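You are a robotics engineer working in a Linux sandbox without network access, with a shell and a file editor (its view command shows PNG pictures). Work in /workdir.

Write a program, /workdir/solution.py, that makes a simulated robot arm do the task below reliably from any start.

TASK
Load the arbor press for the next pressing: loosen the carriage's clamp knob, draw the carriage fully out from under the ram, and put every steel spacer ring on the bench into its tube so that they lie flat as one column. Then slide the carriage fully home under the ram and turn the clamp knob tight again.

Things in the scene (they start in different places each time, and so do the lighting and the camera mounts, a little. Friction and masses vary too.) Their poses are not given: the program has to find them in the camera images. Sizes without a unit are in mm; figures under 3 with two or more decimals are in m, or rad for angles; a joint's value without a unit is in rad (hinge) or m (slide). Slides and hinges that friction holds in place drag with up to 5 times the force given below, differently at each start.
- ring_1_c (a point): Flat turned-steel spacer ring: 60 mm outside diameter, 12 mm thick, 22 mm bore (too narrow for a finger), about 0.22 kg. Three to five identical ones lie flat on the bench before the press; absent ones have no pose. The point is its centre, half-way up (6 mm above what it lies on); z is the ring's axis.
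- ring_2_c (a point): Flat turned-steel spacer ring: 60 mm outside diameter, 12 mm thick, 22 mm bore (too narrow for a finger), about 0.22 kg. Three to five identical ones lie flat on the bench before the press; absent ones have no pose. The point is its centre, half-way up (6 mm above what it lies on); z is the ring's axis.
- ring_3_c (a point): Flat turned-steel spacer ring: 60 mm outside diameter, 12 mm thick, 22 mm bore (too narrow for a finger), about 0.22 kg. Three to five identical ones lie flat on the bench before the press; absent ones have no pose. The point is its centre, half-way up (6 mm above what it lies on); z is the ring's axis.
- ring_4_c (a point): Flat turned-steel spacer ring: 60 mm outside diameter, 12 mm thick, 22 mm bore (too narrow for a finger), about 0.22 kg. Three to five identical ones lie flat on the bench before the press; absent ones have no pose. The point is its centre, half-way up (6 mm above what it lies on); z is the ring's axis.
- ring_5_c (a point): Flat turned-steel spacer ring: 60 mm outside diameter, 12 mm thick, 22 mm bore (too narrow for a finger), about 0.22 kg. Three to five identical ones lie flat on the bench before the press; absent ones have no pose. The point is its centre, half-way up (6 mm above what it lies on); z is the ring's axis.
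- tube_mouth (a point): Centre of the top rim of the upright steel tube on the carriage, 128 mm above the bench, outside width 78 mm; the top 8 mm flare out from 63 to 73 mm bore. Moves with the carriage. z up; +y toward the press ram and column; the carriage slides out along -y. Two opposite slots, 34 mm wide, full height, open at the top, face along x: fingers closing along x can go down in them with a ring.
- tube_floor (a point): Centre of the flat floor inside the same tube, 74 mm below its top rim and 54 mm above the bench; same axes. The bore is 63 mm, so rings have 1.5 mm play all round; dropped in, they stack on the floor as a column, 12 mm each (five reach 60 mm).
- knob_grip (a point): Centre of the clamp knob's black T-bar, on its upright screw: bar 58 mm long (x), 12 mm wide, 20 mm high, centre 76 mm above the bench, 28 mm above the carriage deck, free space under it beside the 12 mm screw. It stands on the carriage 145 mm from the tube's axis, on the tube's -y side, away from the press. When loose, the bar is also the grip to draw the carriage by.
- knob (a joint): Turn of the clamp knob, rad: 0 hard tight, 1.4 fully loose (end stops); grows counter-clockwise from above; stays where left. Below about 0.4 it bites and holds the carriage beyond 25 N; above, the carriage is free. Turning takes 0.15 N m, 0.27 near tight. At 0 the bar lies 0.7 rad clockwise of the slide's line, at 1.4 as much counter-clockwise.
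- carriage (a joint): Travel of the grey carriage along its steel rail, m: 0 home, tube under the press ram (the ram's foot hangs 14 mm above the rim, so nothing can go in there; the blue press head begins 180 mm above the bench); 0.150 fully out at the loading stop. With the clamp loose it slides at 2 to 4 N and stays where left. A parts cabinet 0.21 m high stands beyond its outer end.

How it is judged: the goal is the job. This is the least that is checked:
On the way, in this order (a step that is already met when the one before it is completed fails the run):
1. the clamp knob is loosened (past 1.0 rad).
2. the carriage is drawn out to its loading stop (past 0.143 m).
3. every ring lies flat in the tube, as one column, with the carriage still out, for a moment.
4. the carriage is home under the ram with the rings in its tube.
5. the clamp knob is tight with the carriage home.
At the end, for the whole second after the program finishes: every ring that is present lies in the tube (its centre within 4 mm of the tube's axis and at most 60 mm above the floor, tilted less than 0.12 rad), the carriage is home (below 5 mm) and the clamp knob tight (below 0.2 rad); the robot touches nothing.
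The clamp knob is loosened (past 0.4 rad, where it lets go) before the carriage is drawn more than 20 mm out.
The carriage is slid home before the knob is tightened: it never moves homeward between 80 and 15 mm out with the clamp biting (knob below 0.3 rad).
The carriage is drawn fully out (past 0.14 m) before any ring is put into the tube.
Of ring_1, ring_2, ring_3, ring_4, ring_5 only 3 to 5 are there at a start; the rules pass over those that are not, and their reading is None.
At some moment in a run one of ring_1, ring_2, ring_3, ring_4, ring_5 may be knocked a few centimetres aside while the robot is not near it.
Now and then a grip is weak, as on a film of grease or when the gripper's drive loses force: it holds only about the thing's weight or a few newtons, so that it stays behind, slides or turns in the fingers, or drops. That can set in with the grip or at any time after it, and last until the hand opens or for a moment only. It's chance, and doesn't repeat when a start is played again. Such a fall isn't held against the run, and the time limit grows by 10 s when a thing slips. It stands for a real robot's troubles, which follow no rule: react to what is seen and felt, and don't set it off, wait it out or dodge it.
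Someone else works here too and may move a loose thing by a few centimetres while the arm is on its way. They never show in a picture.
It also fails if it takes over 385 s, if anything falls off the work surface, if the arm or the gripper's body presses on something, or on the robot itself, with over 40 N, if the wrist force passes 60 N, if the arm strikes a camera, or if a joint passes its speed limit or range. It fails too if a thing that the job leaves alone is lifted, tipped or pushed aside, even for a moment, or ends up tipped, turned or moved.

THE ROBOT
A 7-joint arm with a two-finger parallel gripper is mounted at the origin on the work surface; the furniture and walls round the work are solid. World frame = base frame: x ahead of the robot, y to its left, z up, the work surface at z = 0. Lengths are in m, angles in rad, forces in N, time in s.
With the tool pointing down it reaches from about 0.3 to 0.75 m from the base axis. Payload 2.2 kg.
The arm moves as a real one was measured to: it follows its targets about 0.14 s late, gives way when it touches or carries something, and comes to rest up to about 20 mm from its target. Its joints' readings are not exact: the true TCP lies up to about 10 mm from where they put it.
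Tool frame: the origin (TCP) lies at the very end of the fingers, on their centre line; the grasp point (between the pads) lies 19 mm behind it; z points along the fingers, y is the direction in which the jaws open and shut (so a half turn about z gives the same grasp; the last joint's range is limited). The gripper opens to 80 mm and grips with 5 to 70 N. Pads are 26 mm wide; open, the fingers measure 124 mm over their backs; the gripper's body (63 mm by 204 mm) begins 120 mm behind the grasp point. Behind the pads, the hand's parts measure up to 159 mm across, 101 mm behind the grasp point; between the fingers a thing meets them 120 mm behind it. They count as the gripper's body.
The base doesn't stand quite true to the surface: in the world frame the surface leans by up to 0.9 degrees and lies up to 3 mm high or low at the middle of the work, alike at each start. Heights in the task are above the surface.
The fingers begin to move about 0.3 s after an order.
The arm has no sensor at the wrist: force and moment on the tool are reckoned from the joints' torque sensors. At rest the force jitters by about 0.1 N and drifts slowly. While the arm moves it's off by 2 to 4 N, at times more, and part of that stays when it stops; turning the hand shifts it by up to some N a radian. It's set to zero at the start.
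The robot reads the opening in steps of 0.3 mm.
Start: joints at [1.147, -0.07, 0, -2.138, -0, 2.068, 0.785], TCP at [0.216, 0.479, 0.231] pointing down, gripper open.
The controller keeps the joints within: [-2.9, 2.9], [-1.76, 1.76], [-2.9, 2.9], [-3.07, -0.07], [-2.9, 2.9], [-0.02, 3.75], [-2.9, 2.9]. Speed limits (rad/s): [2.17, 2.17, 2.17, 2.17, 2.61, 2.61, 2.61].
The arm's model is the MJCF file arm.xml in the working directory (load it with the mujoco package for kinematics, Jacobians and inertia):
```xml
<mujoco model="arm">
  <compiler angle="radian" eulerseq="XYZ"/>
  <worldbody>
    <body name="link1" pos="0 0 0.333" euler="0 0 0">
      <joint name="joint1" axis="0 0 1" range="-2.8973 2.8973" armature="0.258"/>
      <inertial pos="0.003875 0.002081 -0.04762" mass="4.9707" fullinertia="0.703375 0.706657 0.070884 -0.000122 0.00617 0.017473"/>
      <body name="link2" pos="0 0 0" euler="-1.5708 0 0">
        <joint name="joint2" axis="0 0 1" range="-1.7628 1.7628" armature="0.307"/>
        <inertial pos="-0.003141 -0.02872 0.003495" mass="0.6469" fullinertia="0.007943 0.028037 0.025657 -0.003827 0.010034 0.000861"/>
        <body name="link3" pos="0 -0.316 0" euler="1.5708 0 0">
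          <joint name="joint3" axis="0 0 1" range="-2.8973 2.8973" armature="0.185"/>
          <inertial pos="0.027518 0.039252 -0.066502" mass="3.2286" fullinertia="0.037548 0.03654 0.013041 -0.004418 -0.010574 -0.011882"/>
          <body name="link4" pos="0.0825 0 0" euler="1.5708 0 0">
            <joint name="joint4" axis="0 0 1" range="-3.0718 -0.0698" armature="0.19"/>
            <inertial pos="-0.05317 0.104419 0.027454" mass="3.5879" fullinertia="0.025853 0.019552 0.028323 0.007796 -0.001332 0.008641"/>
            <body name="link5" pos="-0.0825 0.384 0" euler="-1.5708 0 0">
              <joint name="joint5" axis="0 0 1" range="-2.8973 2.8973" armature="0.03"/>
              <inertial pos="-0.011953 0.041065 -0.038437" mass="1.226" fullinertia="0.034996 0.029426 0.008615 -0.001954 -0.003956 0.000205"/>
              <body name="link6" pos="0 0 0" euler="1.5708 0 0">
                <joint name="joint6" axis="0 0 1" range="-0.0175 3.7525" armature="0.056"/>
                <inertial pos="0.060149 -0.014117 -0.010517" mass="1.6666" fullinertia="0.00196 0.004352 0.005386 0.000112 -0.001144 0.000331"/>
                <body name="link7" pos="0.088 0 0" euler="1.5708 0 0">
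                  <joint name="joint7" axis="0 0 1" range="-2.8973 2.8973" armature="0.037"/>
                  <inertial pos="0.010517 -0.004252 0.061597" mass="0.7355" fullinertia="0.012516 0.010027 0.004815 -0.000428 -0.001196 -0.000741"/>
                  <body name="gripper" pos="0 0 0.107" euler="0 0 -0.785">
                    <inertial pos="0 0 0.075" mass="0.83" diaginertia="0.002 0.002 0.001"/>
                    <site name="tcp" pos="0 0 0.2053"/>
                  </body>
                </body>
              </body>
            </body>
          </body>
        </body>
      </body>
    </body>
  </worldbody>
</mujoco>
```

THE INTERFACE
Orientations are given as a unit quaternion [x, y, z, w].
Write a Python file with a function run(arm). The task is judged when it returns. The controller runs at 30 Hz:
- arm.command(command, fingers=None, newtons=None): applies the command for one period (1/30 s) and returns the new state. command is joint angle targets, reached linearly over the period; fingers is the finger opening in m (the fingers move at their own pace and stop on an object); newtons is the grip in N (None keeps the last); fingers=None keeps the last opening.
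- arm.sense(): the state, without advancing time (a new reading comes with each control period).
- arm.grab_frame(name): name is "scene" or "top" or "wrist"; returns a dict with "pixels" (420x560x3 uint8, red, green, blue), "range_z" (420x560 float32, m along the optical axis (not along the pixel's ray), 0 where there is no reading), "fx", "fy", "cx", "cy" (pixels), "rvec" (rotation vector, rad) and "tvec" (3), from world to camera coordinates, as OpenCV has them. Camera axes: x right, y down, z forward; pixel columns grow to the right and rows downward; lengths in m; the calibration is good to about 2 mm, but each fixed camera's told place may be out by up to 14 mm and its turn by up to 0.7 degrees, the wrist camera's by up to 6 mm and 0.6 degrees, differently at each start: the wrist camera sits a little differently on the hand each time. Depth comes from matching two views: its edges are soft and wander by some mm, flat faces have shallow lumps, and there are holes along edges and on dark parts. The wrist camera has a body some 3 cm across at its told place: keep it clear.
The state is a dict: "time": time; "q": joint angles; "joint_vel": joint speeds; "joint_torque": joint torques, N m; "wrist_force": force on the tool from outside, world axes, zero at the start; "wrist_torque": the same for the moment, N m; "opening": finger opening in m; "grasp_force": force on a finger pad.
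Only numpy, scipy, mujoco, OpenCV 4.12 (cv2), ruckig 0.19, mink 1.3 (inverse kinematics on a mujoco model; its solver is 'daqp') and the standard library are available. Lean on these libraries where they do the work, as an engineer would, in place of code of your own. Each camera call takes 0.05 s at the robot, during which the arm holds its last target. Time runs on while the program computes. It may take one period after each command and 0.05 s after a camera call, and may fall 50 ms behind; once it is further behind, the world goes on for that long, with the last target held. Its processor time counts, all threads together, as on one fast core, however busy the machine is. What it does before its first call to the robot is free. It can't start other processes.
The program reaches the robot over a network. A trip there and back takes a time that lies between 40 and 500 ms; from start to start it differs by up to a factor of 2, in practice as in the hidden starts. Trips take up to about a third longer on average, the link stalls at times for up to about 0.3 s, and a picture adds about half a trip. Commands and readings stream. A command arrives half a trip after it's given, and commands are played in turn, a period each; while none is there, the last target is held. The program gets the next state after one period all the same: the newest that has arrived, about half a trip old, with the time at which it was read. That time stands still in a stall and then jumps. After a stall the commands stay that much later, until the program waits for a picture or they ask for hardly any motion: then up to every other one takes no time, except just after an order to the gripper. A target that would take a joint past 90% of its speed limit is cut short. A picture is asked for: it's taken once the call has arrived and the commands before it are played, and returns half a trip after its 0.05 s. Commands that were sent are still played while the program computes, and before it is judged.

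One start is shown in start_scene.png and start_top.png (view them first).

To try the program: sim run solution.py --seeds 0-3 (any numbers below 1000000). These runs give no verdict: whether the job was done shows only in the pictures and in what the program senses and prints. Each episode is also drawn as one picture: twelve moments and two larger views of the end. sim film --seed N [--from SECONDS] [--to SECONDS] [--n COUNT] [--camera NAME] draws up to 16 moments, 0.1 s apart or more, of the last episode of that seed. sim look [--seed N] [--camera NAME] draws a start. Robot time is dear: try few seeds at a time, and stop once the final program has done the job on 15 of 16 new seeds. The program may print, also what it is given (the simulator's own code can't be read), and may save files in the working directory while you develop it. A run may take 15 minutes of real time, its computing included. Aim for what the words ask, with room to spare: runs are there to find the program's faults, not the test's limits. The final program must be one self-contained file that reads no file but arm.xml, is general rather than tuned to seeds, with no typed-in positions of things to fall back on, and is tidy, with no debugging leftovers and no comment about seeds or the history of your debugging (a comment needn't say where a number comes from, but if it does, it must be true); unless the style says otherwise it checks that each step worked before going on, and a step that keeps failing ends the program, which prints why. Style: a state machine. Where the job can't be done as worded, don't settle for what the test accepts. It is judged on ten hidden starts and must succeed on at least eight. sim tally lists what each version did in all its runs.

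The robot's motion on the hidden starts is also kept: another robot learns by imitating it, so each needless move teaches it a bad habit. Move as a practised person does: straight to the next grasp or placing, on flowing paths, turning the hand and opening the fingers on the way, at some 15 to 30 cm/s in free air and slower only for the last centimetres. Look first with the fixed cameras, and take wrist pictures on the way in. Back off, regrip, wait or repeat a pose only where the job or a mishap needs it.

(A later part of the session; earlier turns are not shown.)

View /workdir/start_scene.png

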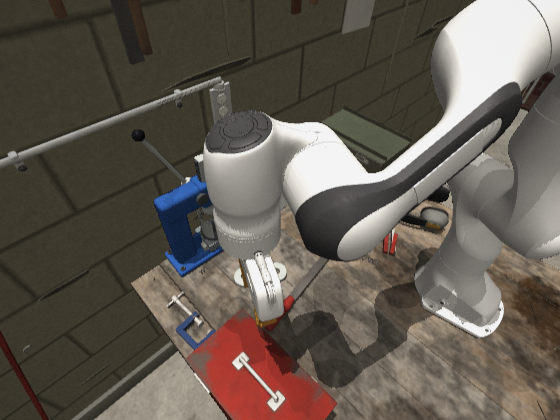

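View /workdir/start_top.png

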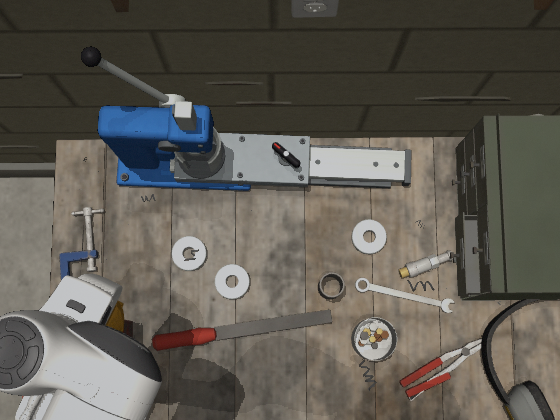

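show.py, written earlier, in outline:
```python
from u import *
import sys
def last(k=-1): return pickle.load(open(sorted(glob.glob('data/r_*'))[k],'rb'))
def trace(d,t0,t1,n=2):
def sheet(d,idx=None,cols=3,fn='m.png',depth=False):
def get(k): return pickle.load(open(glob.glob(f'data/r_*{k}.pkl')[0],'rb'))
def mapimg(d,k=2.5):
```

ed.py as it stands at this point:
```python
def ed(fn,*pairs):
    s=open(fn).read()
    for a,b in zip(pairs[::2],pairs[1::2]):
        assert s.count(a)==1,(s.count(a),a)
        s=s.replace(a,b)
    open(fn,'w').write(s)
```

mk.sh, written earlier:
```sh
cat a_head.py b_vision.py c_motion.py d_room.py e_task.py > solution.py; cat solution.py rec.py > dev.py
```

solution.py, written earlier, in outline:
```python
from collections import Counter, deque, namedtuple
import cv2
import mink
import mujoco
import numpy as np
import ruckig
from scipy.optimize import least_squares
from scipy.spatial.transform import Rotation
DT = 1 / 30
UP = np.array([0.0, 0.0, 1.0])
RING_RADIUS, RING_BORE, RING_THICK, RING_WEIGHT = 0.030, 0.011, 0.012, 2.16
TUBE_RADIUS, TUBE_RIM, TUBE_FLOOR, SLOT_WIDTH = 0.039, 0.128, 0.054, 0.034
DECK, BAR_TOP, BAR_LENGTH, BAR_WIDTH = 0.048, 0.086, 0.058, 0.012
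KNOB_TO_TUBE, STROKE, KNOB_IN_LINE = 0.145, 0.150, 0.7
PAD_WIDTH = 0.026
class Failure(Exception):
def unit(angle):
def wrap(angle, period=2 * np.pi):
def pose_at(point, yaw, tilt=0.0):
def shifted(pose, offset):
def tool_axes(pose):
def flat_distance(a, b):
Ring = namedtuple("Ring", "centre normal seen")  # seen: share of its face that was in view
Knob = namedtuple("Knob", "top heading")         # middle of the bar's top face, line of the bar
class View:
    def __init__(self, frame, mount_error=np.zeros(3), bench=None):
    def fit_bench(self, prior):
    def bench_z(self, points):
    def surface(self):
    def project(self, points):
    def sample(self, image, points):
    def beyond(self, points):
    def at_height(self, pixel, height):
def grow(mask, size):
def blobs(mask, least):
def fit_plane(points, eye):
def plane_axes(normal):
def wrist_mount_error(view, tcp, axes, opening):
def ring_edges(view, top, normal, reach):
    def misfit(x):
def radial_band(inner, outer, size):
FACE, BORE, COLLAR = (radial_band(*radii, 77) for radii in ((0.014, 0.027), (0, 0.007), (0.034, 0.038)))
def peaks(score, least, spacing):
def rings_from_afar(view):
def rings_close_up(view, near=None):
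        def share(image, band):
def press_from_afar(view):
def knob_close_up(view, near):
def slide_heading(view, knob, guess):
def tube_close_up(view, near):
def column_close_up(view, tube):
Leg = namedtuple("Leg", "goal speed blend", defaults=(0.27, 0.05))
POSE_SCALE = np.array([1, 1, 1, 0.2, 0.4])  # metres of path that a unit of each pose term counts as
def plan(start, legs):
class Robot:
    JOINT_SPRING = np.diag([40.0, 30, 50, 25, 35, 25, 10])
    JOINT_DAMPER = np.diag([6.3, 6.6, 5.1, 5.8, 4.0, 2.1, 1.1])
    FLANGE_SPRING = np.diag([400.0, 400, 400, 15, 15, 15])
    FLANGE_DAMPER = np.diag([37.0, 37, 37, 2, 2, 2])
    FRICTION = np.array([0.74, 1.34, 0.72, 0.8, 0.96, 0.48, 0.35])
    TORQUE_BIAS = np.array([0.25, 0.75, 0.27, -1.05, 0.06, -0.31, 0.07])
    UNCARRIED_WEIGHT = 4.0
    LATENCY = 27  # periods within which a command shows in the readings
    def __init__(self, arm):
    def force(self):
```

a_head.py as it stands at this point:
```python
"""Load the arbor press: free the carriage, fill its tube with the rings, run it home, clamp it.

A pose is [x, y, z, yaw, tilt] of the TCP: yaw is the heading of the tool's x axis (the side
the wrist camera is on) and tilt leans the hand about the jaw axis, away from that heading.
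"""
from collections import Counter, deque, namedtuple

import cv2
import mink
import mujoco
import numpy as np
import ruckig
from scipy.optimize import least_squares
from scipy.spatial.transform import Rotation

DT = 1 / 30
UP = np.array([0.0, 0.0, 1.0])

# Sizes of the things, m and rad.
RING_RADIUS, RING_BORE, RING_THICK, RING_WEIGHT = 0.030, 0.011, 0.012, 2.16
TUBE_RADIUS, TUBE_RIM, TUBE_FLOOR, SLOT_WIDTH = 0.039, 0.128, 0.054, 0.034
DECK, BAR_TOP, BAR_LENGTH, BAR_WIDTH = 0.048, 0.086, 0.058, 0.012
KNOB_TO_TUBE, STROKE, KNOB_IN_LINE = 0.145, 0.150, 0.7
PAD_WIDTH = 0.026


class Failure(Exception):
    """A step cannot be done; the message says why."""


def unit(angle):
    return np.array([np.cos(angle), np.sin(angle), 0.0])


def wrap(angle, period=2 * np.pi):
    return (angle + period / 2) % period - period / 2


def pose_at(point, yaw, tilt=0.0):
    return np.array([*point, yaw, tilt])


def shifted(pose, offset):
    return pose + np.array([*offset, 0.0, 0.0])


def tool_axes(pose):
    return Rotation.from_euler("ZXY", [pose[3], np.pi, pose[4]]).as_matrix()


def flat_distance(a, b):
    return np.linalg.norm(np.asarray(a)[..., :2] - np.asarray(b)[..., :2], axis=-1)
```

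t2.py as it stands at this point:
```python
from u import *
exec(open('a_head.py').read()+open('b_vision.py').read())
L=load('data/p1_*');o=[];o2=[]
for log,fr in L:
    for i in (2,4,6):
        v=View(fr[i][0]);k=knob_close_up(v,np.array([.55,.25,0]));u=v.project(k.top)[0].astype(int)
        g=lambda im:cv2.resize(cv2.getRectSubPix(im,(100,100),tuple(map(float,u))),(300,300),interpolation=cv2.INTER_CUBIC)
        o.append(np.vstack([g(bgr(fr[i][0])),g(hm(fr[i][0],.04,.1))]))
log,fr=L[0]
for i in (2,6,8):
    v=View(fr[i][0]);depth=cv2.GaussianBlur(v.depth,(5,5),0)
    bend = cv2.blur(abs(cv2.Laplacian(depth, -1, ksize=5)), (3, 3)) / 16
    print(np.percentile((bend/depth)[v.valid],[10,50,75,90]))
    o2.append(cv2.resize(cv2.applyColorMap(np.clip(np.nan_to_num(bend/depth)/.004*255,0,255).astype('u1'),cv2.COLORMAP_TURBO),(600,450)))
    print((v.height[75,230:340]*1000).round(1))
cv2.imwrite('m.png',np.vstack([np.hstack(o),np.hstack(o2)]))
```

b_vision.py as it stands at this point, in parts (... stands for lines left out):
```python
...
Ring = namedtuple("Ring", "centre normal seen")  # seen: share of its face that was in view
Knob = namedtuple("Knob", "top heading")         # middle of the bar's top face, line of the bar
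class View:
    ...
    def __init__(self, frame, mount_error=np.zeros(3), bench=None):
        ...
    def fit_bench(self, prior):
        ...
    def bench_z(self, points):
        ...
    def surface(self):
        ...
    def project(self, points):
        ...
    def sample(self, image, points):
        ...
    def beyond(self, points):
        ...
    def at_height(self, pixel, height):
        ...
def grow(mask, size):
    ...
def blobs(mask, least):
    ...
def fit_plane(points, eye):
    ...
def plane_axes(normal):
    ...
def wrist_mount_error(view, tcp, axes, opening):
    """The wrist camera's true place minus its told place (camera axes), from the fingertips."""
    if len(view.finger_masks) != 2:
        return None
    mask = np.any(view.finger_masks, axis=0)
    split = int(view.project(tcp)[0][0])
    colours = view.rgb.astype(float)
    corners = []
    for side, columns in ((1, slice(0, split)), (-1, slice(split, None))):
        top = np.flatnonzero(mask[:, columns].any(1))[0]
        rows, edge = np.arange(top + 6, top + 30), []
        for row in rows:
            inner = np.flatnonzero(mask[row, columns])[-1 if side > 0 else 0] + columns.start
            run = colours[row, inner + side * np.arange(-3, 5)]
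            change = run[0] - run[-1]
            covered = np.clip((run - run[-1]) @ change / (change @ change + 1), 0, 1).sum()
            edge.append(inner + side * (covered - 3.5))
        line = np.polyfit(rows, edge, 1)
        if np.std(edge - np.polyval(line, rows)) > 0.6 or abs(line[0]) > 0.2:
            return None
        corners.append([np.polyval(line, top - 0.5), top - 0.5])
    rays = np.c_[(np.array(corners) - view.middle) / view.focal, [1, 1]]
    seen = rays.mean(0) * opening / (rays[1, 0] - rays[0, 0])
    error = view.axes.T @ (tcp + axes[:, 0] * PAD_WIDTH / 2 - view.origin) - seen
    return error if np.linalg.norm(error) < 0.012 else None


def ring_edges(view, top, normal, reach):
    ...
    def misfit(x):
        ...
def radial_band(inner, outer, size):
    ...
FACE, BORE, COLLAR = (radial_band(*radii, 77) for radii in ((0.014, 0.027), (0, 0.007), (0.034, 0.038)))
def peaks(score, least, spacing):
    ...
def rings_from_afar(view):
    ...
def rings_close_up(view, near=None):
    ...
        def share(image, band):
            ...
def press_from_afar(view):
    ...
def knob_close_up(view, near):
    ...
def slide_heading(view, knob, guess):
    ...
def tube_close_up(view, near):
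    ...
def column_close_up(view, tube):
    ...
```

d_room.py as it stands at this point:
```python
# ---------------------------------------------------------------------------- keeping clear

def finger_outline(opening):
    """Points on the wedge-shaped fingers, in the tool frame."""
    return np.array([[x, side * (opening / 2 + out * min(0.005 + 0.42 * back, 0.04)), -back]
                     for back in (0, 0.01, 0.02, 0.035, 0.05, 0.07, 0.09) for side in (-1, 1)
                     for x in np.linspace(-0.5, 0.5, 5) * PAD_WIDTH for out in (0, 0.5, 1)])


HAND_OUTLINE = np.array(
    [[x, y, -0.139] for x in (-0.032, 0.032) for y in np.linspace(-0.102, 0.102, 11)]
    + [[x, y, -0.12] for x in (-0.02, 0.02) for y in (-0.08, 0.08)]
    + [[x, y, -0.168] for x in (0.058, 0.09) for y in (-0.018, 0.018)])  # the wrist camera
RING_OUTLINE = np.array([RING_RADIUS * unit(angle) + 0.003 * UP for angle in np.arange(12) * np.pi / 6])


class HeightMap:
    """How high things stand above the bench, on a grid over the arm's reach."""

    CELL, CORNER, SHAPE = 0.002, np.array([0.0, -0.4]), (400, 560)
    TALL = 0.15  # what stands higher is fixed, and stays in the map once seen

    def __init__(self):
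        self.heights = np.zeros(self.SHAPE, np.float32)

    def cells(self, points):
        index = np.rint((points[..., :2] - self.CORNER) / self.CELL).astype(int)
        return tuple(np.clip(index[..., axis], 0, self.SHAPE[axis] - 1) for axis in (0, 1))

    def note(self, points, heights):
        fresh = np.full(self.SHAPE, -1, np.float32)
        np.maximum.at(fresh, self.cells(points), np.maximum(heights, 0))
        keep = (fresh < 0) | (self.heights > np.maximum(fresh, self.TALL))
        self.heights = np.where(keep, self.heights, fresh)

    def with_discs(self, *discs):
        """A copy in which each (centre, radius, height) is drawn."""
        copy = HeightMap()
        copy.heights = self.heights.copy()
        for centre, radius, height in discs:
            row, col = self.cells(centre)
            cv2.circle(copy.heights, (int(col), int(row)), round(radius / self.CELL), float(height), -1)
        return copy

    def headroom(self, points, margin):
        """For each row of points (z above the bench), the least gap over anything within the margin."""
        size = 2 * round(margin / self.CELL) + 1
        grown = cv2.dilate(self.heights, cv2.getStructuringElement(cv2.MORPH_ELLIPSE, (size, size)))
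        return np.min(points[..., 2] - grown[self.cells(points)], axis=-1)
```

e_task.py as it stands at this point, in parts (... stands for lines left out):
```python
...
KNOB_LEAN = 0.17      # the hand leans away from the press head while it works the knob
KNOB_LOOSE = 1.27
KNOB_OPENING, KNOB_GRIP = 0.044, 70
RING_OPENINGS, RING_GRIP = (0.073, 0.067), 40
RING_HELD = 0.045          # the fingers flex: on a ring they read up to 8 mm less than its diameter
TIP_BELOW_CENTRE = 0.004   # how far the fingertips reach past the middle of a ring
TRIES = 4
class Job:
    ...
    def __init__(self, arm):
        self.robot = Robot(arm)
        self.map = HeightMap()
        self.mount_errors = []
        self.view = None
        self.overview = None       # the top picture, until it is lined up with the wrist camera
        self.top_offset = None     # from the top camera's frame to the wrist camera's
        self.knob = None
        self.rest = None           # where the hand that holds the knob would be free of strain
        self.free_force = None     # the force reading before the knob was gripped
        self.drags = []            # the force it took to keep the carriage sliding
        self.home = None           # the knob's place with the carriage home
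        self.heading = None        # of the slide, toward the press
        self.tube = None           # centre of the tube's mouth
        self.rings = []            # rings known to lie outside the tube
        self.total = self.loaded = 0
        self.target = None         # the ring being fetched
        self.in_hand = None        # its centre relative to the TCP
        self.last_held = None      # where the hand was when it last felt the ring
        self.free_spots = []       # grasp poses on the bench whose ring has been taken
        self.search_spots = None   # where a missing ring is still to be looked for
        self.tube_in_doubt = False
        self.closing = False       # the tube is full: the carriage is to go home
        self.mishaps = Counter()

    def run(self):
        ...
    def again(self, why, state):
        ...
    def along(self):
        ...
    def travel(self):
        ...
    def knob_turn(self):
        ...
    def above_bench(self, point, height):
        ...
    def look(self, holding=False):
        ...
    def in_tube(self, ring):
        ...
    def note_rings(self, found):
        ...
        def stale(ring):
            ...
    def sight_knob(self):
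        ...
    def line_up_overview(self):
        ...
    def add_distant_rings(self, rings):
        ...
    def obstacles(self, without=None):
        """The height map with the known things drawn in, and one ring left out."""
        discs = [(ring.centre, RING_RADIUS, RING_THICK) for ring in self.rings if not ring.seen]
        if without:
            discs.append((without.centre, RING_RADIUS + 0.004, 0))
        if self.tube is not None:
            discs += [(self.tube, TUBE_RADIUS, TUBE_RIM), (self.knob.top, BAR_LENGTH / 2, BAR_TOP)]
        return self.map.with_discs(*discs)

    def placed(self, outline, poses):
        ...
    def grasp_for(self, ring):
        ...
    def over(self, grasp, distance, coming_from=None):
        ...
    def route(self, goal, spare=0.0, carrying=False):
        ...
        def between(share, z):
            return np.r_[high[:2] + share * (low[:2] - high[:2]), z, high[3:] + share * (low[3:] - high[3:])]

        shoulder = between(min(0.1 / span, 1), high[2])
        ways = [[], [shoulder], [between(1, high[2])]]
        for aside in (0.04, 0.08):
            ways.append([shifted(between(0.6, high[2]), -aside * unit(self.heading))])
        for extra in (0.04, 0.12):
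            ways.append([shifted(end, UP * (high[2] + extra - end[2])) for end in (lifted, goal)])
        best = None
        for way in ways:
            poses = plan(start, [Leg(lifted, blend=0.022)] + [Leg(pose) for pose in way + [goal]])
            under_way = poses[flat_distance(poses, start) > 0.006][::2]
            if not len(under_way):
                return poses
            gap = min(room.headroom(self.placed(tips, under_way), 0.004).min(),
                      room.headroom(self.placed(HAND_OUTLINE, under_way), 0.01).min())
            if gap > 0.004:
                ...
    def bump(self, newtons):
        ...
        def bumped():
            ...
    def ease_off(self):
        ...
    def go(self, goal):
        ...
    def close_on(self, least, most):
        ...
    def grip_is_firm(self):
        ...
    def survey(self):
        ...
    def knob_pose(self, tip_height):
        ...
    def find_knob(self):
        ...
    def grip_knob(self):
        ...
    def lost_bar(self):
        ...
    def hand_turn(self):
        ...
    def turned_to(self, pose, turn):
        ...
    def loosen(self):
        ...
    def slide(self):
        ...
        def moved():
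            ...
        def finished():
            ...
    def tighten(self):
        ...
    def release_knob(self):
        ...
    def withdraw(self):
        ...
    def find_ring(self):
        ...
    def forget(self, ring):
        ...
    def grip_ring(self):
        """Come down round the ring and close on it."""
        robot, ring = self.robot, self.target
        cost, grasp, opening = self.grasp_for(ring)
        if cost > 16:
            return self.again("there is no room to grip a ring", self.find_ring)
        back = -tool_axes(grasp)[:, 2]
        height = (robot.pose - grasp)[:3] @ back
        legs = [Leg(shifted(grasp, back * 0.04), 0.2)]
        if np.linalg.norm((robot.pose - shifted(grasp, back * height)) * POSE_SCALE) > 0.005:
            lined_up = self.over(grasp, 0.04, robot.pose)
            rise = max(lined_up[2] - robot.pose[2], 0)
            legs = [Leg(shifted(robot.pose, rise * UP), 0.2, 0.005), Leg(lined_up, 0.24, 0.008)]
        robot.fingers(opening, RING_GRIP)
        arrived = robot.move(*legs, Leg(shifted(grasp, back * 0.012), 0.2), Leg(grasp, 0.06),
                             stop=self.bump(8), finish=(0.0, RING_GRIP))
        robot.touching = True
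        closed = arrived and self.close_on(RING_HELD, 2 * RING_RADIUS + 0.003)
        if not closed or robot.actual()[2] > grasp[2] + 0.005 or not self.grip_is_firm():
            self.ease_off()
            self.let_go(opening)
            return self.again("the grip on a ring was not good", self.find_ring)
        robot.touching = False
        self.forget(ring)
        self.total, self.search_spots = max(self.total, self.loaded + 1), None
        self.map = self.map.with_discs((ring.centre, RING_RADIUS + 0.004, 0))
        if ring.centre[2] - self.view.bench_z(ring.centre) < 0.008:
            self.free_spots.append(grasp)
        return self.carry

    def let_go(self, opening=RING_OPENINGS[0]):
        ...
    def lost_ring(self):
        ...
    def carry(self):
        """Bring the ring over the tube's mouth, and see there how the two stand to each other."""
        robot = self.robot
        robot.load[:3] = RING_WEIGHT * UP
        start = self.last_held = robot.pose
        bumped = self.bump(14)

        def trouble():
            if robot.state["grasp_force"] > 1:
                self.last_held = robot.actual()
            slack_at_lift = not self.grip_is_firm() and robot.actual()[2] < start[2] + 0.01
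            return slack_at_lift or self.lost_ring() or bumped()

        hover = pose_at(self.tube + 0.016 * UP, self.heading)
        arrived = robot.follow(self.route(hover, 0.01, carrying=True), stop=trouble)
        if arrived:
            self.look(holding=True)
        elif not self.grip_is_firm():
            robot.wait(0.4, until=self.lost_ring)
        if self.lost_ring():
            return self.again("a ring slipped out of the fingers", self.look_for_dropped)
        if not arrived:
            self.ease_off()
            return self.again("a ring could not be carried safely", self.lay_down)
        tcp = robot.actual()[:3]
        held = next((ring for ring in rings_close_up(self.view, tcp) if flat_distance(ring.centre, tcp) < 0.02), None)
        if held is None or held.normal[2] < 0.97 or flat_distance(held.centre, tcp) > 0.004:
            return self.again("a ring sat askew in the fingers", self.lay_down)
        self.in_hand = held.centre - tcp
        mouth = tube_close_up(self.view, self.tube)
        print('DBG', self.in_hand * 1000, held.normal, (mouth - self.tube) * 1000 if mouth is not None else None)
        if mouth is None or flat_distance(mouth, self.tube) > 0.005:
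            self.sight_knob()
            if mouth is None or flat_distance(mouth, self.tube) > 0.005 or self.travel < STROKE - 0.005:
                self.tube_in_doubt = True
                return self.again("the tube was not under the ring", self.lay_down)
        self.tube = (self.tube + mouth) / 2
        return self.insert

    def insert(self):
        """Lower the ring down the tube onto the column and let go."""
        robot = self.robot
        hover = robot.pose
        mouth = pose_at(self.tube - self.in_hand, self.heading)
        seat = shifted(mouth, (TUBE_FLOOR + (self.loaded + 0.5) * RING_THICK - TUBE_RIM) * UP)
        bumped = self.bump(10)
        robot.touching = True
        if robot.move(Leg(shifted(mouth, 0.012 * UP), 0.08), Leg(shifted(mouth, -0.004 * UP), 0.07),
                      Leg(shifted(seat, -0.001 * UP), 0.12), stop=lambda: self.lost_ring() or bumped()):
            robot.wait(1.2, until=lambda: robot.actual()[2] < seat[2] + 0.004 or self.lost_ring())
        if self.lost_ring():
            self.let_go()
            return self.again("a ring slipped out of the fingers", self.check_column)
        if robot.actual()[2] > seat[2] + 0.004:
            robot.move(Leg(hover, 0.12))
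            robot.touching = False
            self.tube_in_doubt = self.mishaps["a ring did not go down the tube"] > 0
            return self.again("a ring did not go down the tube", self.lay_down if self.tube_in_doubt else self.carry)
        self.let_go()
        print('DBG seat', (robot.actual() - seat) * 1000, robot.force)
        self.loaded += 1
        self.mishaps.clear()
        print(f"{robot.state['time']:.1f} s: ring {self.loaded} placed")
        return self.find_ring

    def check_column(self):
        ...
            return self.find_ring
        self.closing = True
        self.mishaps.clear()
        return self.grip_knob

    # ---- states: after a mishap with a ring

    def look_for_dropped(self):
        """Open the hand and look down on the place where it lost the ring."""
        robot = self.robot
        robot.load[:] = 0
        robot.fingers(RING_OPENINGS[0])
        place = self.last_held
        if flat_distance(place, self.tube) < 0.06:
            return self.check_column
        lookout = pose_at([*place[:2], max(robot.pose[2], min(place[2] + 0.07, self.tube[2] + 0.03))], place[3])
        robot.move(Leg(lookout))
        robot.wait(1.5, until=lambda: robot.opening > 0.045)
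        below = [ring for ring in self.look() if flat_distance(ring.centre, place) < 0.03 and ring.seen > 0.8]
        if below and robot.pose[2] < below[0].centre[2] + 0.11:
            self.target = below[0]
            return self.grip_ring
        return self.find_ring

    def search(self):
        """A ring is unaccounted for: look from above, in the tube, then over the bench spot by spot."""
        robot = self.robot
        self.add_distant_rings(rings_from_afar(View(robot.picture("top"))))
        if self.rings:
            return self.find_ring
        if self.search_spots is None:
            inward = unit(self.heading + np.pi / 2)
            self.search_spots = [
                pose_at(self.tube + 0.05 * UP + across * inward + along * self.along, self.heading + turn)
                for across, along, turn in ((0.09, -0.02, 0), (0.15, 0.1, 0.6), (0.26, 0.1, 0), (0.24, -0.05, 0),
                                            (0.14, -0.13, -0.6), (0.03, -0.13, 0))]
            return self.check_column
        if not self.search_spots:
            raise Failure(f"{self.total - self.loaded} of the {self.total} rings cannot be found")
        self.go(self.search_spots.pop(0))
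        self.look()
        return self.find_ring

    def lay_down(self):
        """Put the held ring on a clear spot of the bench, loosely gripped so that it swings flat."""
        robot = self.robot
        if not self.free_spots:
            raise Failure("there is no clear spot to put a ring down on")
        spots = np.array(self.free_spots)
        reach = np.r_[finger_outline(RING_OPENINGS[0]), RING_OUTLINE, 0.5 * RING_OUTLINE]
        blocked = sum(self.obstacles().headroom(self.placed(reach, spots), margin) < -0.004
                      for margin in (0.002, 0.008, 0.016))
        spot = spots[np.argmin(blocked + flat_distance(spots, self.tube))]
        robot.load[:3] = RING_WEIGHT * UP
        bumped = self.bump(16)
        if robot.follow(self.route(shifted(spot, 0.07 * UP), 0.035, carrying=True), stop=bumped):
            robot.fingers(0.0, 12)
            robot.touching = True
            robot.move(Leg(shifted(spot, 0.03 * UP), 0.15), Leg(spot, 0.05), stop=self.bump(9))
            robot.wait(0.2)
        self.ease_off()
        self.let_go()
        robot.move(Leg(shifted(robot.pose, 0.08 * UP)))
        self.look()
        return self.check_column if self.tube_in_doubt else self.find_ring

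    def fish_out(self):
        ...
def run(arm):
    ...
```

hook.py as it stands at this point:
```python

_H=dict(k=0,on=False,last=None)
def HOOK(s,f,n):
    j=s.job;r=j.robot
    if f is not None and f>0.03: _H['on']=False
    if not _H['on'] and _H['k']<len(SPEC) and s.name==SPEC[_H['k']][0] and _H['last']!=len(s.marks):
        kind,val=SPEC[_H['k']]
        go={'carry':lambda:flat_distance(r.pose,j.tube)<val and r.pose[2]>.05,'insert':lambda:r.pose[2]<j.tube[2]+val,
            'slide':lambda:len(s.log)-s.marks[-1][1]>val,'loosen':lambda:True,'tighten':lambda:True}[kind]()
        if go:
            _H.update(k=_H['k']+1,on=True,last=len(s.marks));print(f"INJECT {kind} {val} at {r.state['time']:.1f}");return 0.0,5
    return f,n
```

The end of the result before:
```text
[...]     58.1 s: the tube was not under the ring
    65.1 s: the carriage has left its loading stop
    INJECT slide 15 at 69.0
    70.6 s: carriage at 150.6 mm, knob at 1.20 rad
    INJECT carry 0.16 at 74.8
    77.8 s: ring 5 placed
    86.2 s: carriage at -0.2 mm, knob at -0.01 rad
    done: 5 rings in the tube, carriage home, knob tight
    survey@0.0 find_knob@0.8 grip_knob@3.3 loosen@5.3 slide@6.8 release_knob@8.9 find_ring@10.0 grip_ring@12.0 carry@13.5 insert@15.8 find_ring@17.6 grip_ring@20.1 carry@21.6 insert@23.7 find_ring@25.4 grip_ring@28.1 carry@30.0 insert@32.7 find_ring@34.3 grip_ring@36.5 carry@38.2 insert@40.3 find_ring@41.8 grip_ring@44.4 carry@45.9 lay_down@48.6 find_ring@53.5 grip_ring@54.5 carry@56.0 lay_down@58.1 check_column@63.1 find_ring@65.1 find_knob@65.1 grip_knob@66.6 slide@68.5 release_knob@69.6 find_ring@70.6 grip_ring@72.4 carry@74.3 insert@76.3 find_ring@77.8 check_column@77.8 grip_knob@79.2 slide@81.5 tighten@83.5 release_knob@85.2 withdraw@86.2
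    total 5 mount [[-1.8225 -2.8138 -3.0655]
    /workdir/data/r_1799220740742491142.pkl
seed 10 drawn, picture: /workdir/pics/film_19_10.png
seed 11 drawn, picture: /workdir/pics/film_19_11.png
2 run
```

```bash
cd /workdir; python -c "
from show import *
from solution import *
d=get('101463');o=[]
for i in (1,2):
  f=d['fr'][i][0];v=View(f);im=bgr(f);print(len(v.finger_masks))
  for m in v.finger_masks: im[m&~(cv2.erode(m.astype('u1'),None)>0)]=(255,0,255)
  o.append(cv2.resize(im[215:315,180:380],None,fx=4.5,fy=4.5,interpolation=0))
cv2.imwrite('m2.png',np.hstack(o))
d=get('491142');idx=[i for i,x in enumerate(d['fr']) if 41<x[1]['time']<66];sheet(d,idx,3);trace(d,45.5,54,6);trace(d,56,58.2,6)
"
```

View /workdir/m2.png

View /workdir/m.png

```text
2
2
45.54 [466.1  90.2   6.1] -0.018 [466.1  91.4   7.8] -0.019 0.0 [-1.7 -0.3 -1.3] 0.01 73.0 0.0  
45.76 [466.1  90.2   6.1] -0.018 [466.1  91.3   6.6] -0.019 0.0 [-1.8 -0.3 -0.4] 0.01 66.1 0.0  
45.88 [466.1  90.2   6.1] -0.018 [466.2  91.2   6.6] -0.019 0.0 [-2.  -0.2 -0.2] -0.0 56.2 40.0  carry
45.88 [466.1  90.2   6.2] -0.018 [466.2  91.2   6.6] -0.019 0.0 [-2.  -0.2 -0.2] -0.0 56.2 40.0  
46.14 [466.1  90.2  19.6] -0.018 [466.2  91.2   6.6] -0.019 0.0 [-1.8 -0.3 -0.3] -0.0 56.2 40.0  
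46.32 [466.1  90.2  65.3] -0.018 [466.2  91.2  11.3] -0.019 0.0 [-1.9 -0.5 -4.7] 0.0 56.2 40.0  
46.54 [466.1  90.2 112. ] -0.018 [461.7  90.2  50.6] -0.018 -0.011 [-3.6  0.3 -3.8] -0.01 56.2 40.0  
46.75 [469.1  96.  127.8] 0.041 [465.3  90.8 103.8] -0.018 -0.001 [-0.9  1.  -0.3] 0.06 56.2 40.0  
46.93 [479.3 115.3 131.2] 0.24 [469.   93.6 127.6] 0.015 0.003 [-1.2  0.4 -0.4] 0.05 56.2 40.0  
47.14 [491.4 138.3 135. ] 0.476 [477.8 111.4 131.6] 0.199 0.003 [-1.8 -0.2 -0.6] 0.03 56.2 40.0  
47.34 [503.5 161.2 138.9] 0.713 [489.6 134.8 135. ] 0.437 0.002 [-2.5 -0.7 -0.8] 0.06 56.2 40.0  
47.55 [515.6 184.2 142.7] 0.949 [502.3 158.6 138.9] 0.683 0.002 [-1.1 -0.8 -1.3] 0.02 56.2 40.0  
47.74 [527.6 207.1 146.6] 1.185 [513.5 179.4 142.7] 0.91 -0.001 [-2.9 -6.2  1.9] 0.02 56.2 40.0  
47.96 [538.6 227.9 150.1] 1.399 [520.8 191.3 147.3] 1.16 -0.021 [-3.2 -6.8  0.5] 0.0 56.2 40.0  
48.13 [542.8 235.8 151.4] 1.48 [531.1 209.5 152.2] 1.358 -0.018 [-0.7 -1.3 -2. ] 0.03 56.2 40.0  
48.60 [542.3 235.9 152.1] 1.482 [542.4 236.  152.1] 1.486 -0.01 [ 0.  -0.3 -0.4] -0.0 56.2 40.0  lay_down
48.67 [542.3 235.9 152.5] 1.482 [542.5 236.  152.1] 1.486 -0.01 [-0.  -0.3 -0.2] 0.01 56.2 40.0  
48.86 [542.3 235.9 170. ] 1.482 [543.1 236.3 152.8] 1.486 -0.009 [-0.8  0.  -1.2] 0.02 56.2 40.0  
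49.08 [537.9 237.6 191.7] 1.482 [545.1 237.1 171.8] 1.486 -0.005 [ 0.5  0.  -1.6] -0.03 56.2 40.0  
49.27 [508.3 248.6 176.6] 1.482 [540.3 237.5 192.1] 1.486 -0.005 [ 3.4 -0.2  1. ] -0.07 56.2 40.0  
49.47 [464.2 265.1 150.7] 1.482 [511.6 247.1 178.1] 1.486 -0.006 [ 2.1  1.1 -0.3] -0.1 56.2 40.0  
49.67 [419.8 281.7 124.8] 1.482 [466.9 263.6 152.3] 1.486 -0.006 [-0.2 -0.7 -0.6] 0.01 56.2 40.0  
49.83 [375.7 298.2  99. ] 1.482 [434.3 275.9 132.9] 1.486 -0.005 [ 0.2 -0.4 -1.6] -0.01 56.2 40.0  
50.06 [346.1 309.3  81.7] 1.482 [382.2 295.7 102.1] 1.486 -0.005 [ 1.6  0.2 -1.7] -0.1 56.2 40.0  
50.23 [341.8 310.9  79.2] 1.482 [351.3 307.1  83.9] 1.486 -0.005 [-0.3 -0.5 -1.9] -0.03 56.2 40.0 0.0 
50.27 [341.8 310.9  79.1] 1.482 [347.9 308.3  81.8] 1.486 -0.005 [-0.  -0.9 -1.9] -0.04 56.2 40.0  
50.48 [341.8 310.9  66.2] 1.482 [342.6 310.1  78.3] 1.485 -0.004 [ 1.2 -0.4 -1.2] -0.06 57.4 12.0  
50.67 [341.8 310.9  38. ] 1.482 [342.4 310.1  69.9] 1.486 -0.003 [ 0.4 -0.5 -0.2] -0.0 57.4 12.0  
50.86 [341.8 310.9  25. ] 1.482 [342.1 310.1  43.2] 1.486 -0.003 [-0.2 -0.7 -1.7] -0.0 57.4 12.0  
51.05 [341.8 310.9  15. ] 1.482 [341.9 310.1  27. ] 1.486 -0.003 [-0.1 -0.6 -0.9] 0.02 57.4 12.0  
51.26 [341.8 310.9   9.2] 1.482 [342.6 310.8  18.7] 1.486 -0.001 [-0.4 -1.3  2. ] 0.03 57.4 12.0  
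51.47 [341.8 310.9   9.2] 1.482 [343.2 311.4  13.8] 1.486 0.001 [-0.1 -1.1  0.9] 0.01 57.4 12.0  
51.68 [342.8 311.2  12.3] 1.485 [343.2 311.4  13.5] 1.486 0.001 [-0.  -1.4  1.1] 0.03 57.4 12.0  
51.80 [343.2 311.4  13.8] 1.486 [343.3 311.5  13.7] 1.486 0.002 [-0.4 -1.2  0.4] 0.03 57.4 12.0 0.073 
51.86 [343.2 311.4  13.8] 1.486 [343.3 311.9  14.5] 1.484 0.004 [-0.2 -1.1 -0.5] 0.01 57.4 12.0  
52.06 [343.2 311.4  13.8] 1.486 [342.8 311.9  15.5] 1.484 0.006 [-0.3 -0.6 -1.4] 0.02 57.4 12.0  
52.27 [343.2 311.4  13.8] 1.486 [342.3 311.4  15.3] 1.483 0.004 [ 0.3 -0.6 -1. ] 0.01 57.4 12.0  
52.48 [343.2 311.4  14.9] 1.486 [342.2 311.3  15.2] 1.483 0.004 [ 0.2 -0.4 -0. ] -0.0 71.4 0.0  
52.67 [343.2 311.4  39.1] 1.486 [342.3 311.3  15.6] 1.483 0.004 [ 0.1 -0.6 -1. ] -0.01 73.0 0.0  
52.88 [343.2 311.4  79.5] 1.486 [342.2 311.4  34.6] 1.483 0.004 [ 1.2 -0.3 -1.5] -0.06 73.0 0.0  
53.05 [343.2 311.4  93.7] 1.486 [342.4 311.9  70.6] 1.483 0.005 [ 0.5 -0.4  0.7] -0.01 73.0 0.0  
53.58 [342.5 311.9  93.4] 1.486 [342.5 311.9  93.4] 1.483 0.004 [ 0.9 -0.9  0.3] -0.04 73.0 0.0 0.073 find_ring
53.58 [342.5 311.9  93. ] 1.486 [342.5 311.9  93.4] 1.483 0.004 [ 0.9 -0.9  0.3] -0.04 73.0 0.0  
53.88 [342.6 311.4  82. ] 1.483 [342.5 311.9  93.3] 1.483 0.004 [ 0.9 -1.   0.3] -0.04 73.0 0.0  
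56.02 [342.5 311.2   9.2] 1.482 [342.6 310.9   9.3] 1.483 0.001 [ 0.6 -0.6  1.2] -0.03 56.2 40.0  carry
56.18 [342.5 311.2  14.5] 1.482 [342.6 310.9   9.3] 1.483 0.001 [ 0.6 -0.5  1.3] -0.03 56.2 40.0  
56.38 [342.7 311.1  40.5] 1.482 [342.7 311.   12.2] 1.483 0.001 [ 0.4 -0.3 -3.2] -0.04 56.2 40.0  
56.57 [355.8 306.2  62.4] 1.482 [342.7 311.1  34.4] 1.483 0.002 [ 0.2 -0.4 -2.3] -0.02 56.2 40.0  
56.78 [390.1 293.3  95.1] 1.482 [353.3 307.4  60.4] 1.479 0.002 [-0.3  0.  -1.2] -0.03 56.2 40.0  
56.98 [427.3 279.3 130.2] 1.482 [387.  294.6  91.7] 1.479 0.003 [-1.2 -1.  -1.1] 0.06 56.2 40.0  
57.17 [465.4 265.  149.8] 1.482 [423.7 280.8 125.8] 1.479 0.003 [-0.1 -0.3 -1.6] 0.02 56.2 40.0  
57.38 [510.4 248.2 151.4] 1.482 [460.4 266.7 149.8] 1.479 0.003 [-1.1  0.1 -0.7] 0.04 56.2 40.0  
57.58 [539.8 237.1 151.4] 1.482 [506.5 249.6 152.4] 1.48 0.002 [ 0.   0.1 -0.9] 0.02 56.2 40.0  
57.76 [542.9 236.  151.4] 1.482 [536.8 238.3 151.7] 1.48 0.001 [ 1.1  0.4 -2.5] 0.01 56.2 40.0
```

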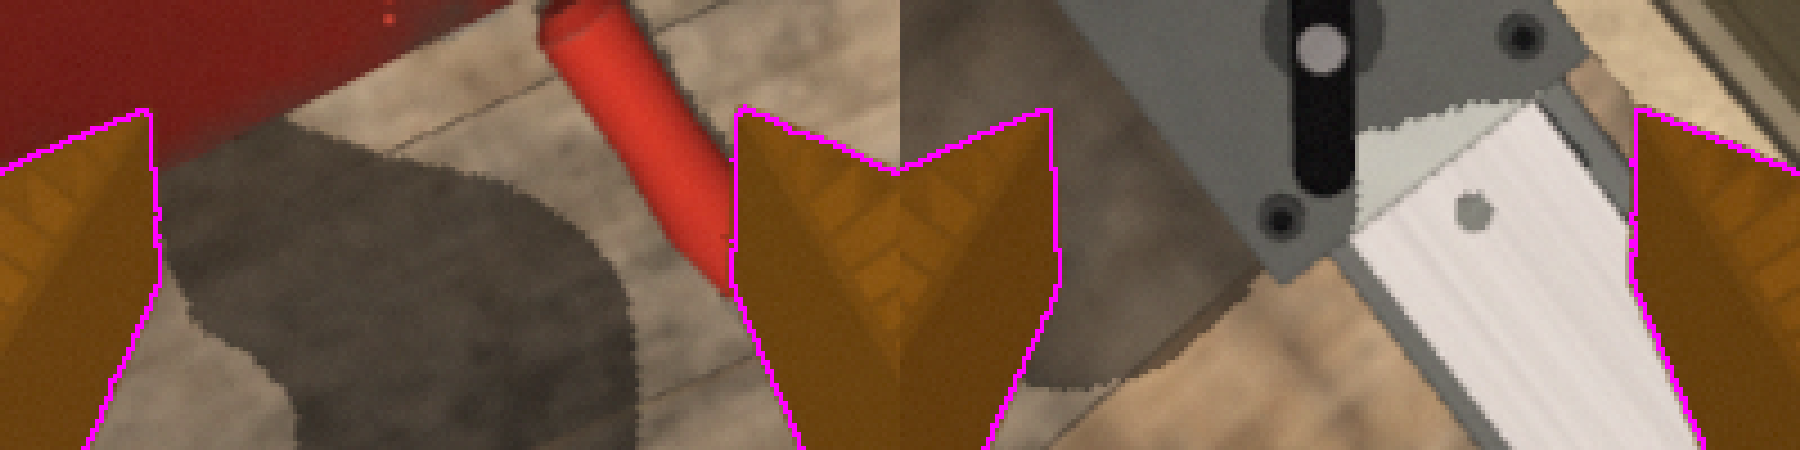

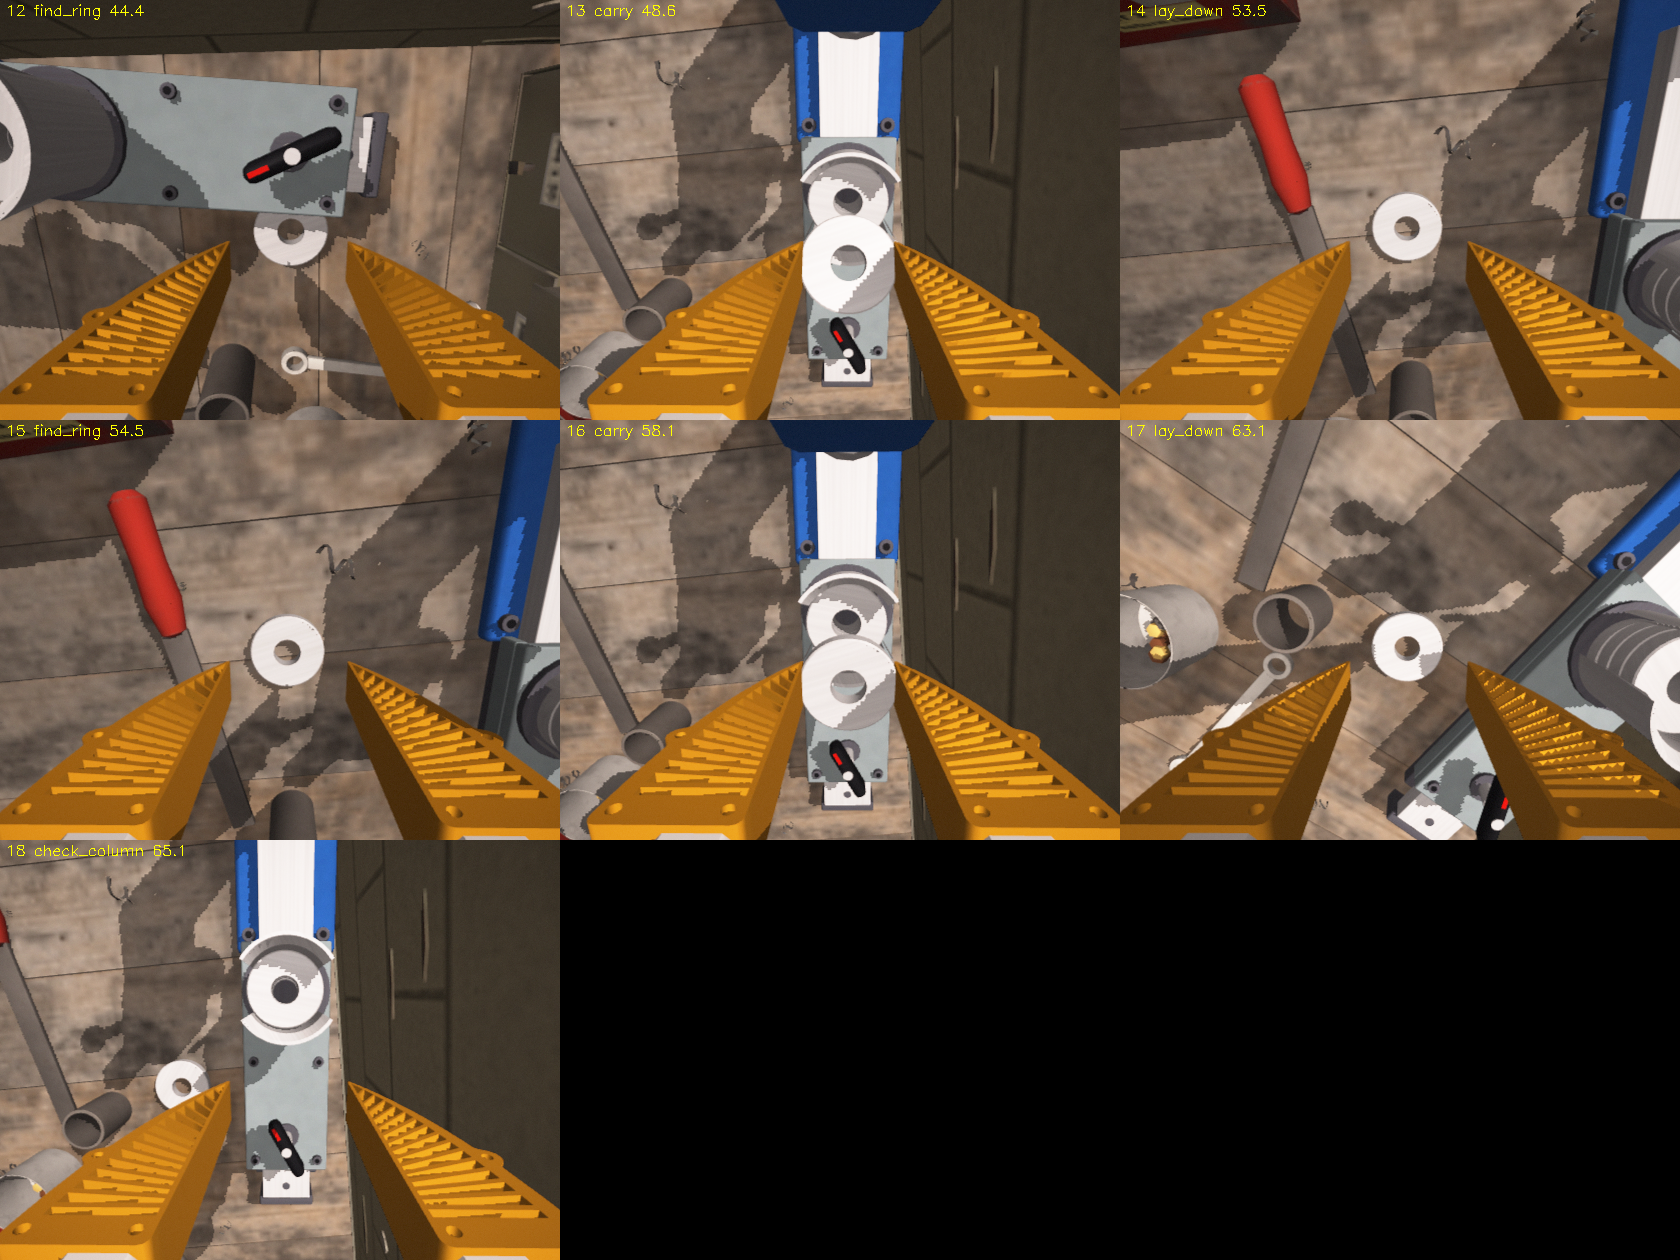

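```bash
cd /workdir; python - <<'E'
from ed import ed
ed('a_head.py',"from scipy.spatial.transform import Rotation\n","from scipy.spatial.transform import Rotation\nfrom scipy.stats import theilslopes\n")
ed('b_vision.py','''            run = colours[row, inner + side * np.arange(-3, 5)]
''','''            run = colours[row, inner + side * np.arange(-2, 4)]
''',"covered - 3.5","covered - 2.5",
'''        line = np.polyfit(rows, edge, 1)
        if np.std(edge - np.polyval(line, rows)) > 0.6 or abs(line[0]) > 0.2:
''','''        line = theilslopes(edge, rows, method="joint")[:2]
        if np.median(abs(edge - np.polyval(line, rows))) > 0.8 or abs(line[0]) > 0.2:
''')
ed('d_room.py','''    def headroom(''','''    def round_about(self, centre, radius):
        """Indices of the cells within the radius, and their offsets from the centre."""
        steps = np.arange(-radius, radius + self.CELL, self.CELL / 2)
        offsets = np.stack(np.meshgrid(steps, steps), -1).reshape(-1, 2)
        offsets = offsets[np.linalg.norm(offsets, axis=1) <= radius]
        return self.cells(centre[:2] + offsets), offsets

    def erase(self, centre, radius, up_to):
        """Take out what is no higher than that within the radius."""
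        cells, _ = self.round_about(centre, radius)
        self.heights[cells] *= self.heights[cells] > up_to

    def way_out(self, centre, radius, above):
        """The level shift that takes a disc out from beside, or under, what stands above that height."""
        cells, offsets = self.round_about(centre, radius)
        offsets = offsets[self.heights[cells] > above]
        if len(offsets) < 12:
            return np.zeros(3)
        away = -offsets.mean(0) / (np.linalg.norm(offsets.mean(0)) + 1e-9)
        return np.append(away, 0) * (radius + 0.002 - np.linalg.norm(offsets, axis=1).min())

    def headroom(''')
ed('e_task.py','''        if without:
            discs.append((without.centre, RING_RADIUS + 0.004, 0))
''','',
'''        return self.map.with_discs(*discs)
''','''        room = self.map.with_discs(*discs)
        if without:
            room.erase(without.centre, RING_RADIUS + 0.004, self.top_of(without))
        return room

    def top_of(self, ring):
        """A height above the bench that no part of the ring reaches."""
        lean = np.linalg.norm(ring.normal[:2])
        return ring.centre[2] - self.view.bench_z(ring.centre) + RING_RADIUS * lean + RING_THICK + 0.003
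''',
"        self.map = self.map.with_discs((ring.centre, RING_RADIUS + 0.004, 0))\n        if ring.centre[2] - self.view.bench_z(ring.centre) < 0.008:\n            self.free_spots.append(grasp)\n",
'''        self.map.erase(ring.centre, RING_RADIUS + 0.004, self.top_of(ring))
        out = self.obstacles().way_out(ring.centre, RING_RADIUS + 0.004, self.top_of(ring))
        if out.any():
            robot.move(Leg(shifted(robot.pose, out + 0.003 * UP), 0.1))
        elif ring.centre[2] - self.view.bench_z(ring.centre) < 0.008:
            self.free_spots.append(grasp)
''',
'''        """Come down round the ring and close on it."""''','''        """Come down round the ring, close on it, and draw it away from whatever it lies against."""''',
"self.tube + 0.016 * UP","self.tube + 0.022 * UP",
'''            gap = min(room.headroom(self.placed(tips, under_way), 0.004).min(),
                      room.headroom(self.placed(HAND_OUTLINE, under_way), 0.01).min())
            if gap > 0.004:''','''            gap = min(room.headroom(self.placed(tips, under_way), 0.006).min() - spare,
                      room.headroom(self.placed(HAND_OUTLINE, under_way), 0.01).min())
            if gap > 0.004:''',
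"self.route(shifted(spot, 0.07 * UP), 0.035, carrying=True)","self.route(shifted(spot, 0.08 * UP), 0.035, carrying=True)",
'''        tcp = robot.actual()[:3]
        held = next((ring for ring in rings_close_up(self.view, tcp) if flat_distance(ring.centre, tcp) < 0.02), None)
        if held is None or held.normal[2] < 0.97 or flat_distance(held.centre, tcp) > 0.004:
            return self.again("a ring sat askew in the fingers", self.lay_down)
        self.in_hand = held.centre - tcp
        mouth = tube_close_up(self.view, self.tube)
        print('DBG', self.in_hand * 1000, held.normal, (mouth - self.tube) * 1000 if mouth is not None else None)
        if mouth is None or flat_distance(mouth, self.tube) > 0.005:
            self.sight_knob()
            if mouth is None or flat_distance(mouth, self.tube) > 0.005 or self.travel < STROKE - 0.005:
                self.tube_in_doubt = True
                return self.again("the tube was not under the ring", self.lay_down)
        self.tube = (self.tube + mouth) / 2
        return self.insert
''','''        mouth = tube_close_up(self.view, self.tube)
        if mouth is None or flat_distance(mouth, self.tube) > 0.005:
            self.tube_in_doubt = True
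            return self.again("the tube was not under the ring", self.lay_down)
        self.tube = (self.tube + mouth) / 2
        tcp = robot.actual()[:3]
        held = next((ring for ring in rings_close_up(self.view, tcp) if flat_distance(ring.centre, tcp) < 0.004), None)
        if held is None or held.normal[2] < 0.97:
            return self.again("a ring sat askew in the fingers", self.lay_down)
        self.in_hand = held.centre - tcp
        return self.insert
''',
"        print('DBG seat', (robot.actual() - seat) * 1000, robot.force)\n","",
'''        robot.move(Leg(shifted(robot.pose, 0.08 * UP)))
        self.look()
        return self.check_column if self.tube_in_doubt else self.find_ring
''','''        self.last_held = robot.pose
        return self.look_below
''',
'''    def look_for_dropped(self):
        """Open the hand and look down on the place where it lost the ring."""''','''    def look_below(self):
        """Open the hand and look down on the place where it last had the ring."""''',
"self.look_for_dropped)","self.look_below)",
'''        if below and robot.pose''','''        if self.tube_in_doubt:
            return self.check_column
        if below and robot.pose''',
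'''        if flat_distance(place, self.tube) < 0.06:
            return self.check_column
''','''        if flat_distance(place, self.tube) < 0.03:
            return self.check_column
        self.tube_in_doubt |= flat_distance(place, self.tube) < 0.07
''',
'''        if not self.free_spots:
            raise Failure("there is no clear spot to put a ring down on")
        spots = np.array(self.free_spots)
        reach = np.r_[finger_outline(RING_OPENINGS[0]), RING_OUTLINE, 0.5 * RING_OUTLINE]
        blocked = sum(self.obstacles().headroom(self.placed(reach, spots), margin) < -0.004
                      for margin in (0.002, 0.008, 0.016))
        spot = spots[np.argmin(blocked + flat_distance(spots, self.tube))]
''','''        inward = unit(self.heading + np.pi / 2)
        spots = np.array([pose_at(self.above_bench(self.tube + across * inward + along * self.along, 0.002), self.heading)
                          for across in np.arange(0.11, 0.21, 0.015) for along in np.arange(-0.12, 0.1, 0.02)])
        reach = np.r_[finger_outline(RING_OPENINGS[0]), RING_OUTLINE * [1, 1, 0], RING_OUTLINE * [0.5, 0.5, 0]]
        room, reach = self.obstacles(), self.placed(reach, spots)
        blocked = sum(room.headroom(reach, margin) < -0.004 for margin in (0.002, 0.008, 0.016, 0.026))
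        if blocked.min() == 4:
            raise Failure("there is no clear spot to put a ring down on")
        spot = spots[np.argmin(blocked + flat_distance(spots, robot.pose))]
''',
"        elif ring.centre[2] - self.view.bench_z(ring.centre) < 0.008:\n            self.free_spots.append(grasp)\n","",
"        self.free_spots = []       # grasp poses on the bench whose ring has been taken\n","")
ed('hook.py',"    if f is not None and f>0.03: _H['on']=False\n","""    if _H['on']:
        _H['on']-=1
        return (f,n) if _H['on'] or f is not None else (0.0,40)
""","on=True,","on=4,","return 0.0,5","return (0.068 if kind in('carry','insert') else 0.03),40")
E
sh mk.sh; python -c "
from show import *
from solution import *
n=0
for fn in sorted(glob.glob('data/r_*')):
  d=pickle.load(open(fn,'rb'));E=[]
  for f,s,nm,i,name,tube,me in d['fr'][1:]:
    if nm=='wrist' and s['opening']>.07:E.append(wrist_mount_error(View(f),*fk(s['q']),s['opening']))
  ok=np.array([e for e in E if e is not None])*1000;print([int(e is not None) for e in E],np.median(ok,0).round(1),ok.std(0).round(1),(ok[:2].mean(0)-np.median(ok,0)).round(1))
"
```

```text
[1, 1, 1, 1, 1, 1, 1] [ 4.7 -1.6 -0.2] [0.1 0.1 0.3] [ 0.1 -0.   0. ]
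[1, 1, 1, 1, 1, 1, 1, 1] [ 4.8 -1.7 -0.2] [0.1 0.2 0.3] [-0.  0. -0.]
[1, 1, 1, 1, 1, 1, 1, 1, 1, 1, 1] [-1.  -2.4  0.7] [0.2 0.2 0.5] [-0.  -0.2 -0.1]
[1, 1, 1, 1, 1, 1, 1, 1] [0.5 0.6 2.3] [0.2 0.2 0.6] [-0.1 -0.1 -0. ]
[1, 1, 1, 1, 1, 1, 1, 1, 1, 1, 1, 1, 1] [-0.7 -3.  -1.5] [0.3 0.4 1.7] [ 0.  -0.  -0.3]
[1, 1, 1, 1, 1, 1, 1, 1] [-1.2 -0.4  4. ] [0.1 0.2 1.5] [-0.1  0.   0.3]
[1, 1, 1, 1, 1, 1, 1] [2.  0.2 1.1] [0.1 0.1 0.2] [-0.  -0.2 -0.1]
[1, 1, 1, 1, 1, 1, 1, 1] [ 0.6  3.3 -4.3] [0.1 0.2 0.3] [-0.1 -0.3  0.1]
[1, 1, 1, 1, 1, 1, 1, 1] [-1.1  5.7 -1.3] [0.2 0.4 0.2] [-0.1  0.   0.1]
[1, 1, 1, 1, 1, 1, 1] [ 2.3 -0.5  0.7] [0.1 0.1 0.3] [-0.1 -0.2  0.1]
[1, 1, 1, 1, 1, 1] [-2.   0.9  1.5] [0.1 0.2 0.2] [0.  0.  0.2]
[1, 1, 1, 1, 1] [ 4.5 -1.6 -3.7] [0.1 0.1 0.4] [ 0.2  0.2 -0.5]
[1, 1, 1, 1, 1, 1, 1, 1, 1, 1, 1, 1, 1, 1] [-1.7 -2.9 -3.5] [0.2 0.2 1.2] [-0.1  0.1  0.5]
```

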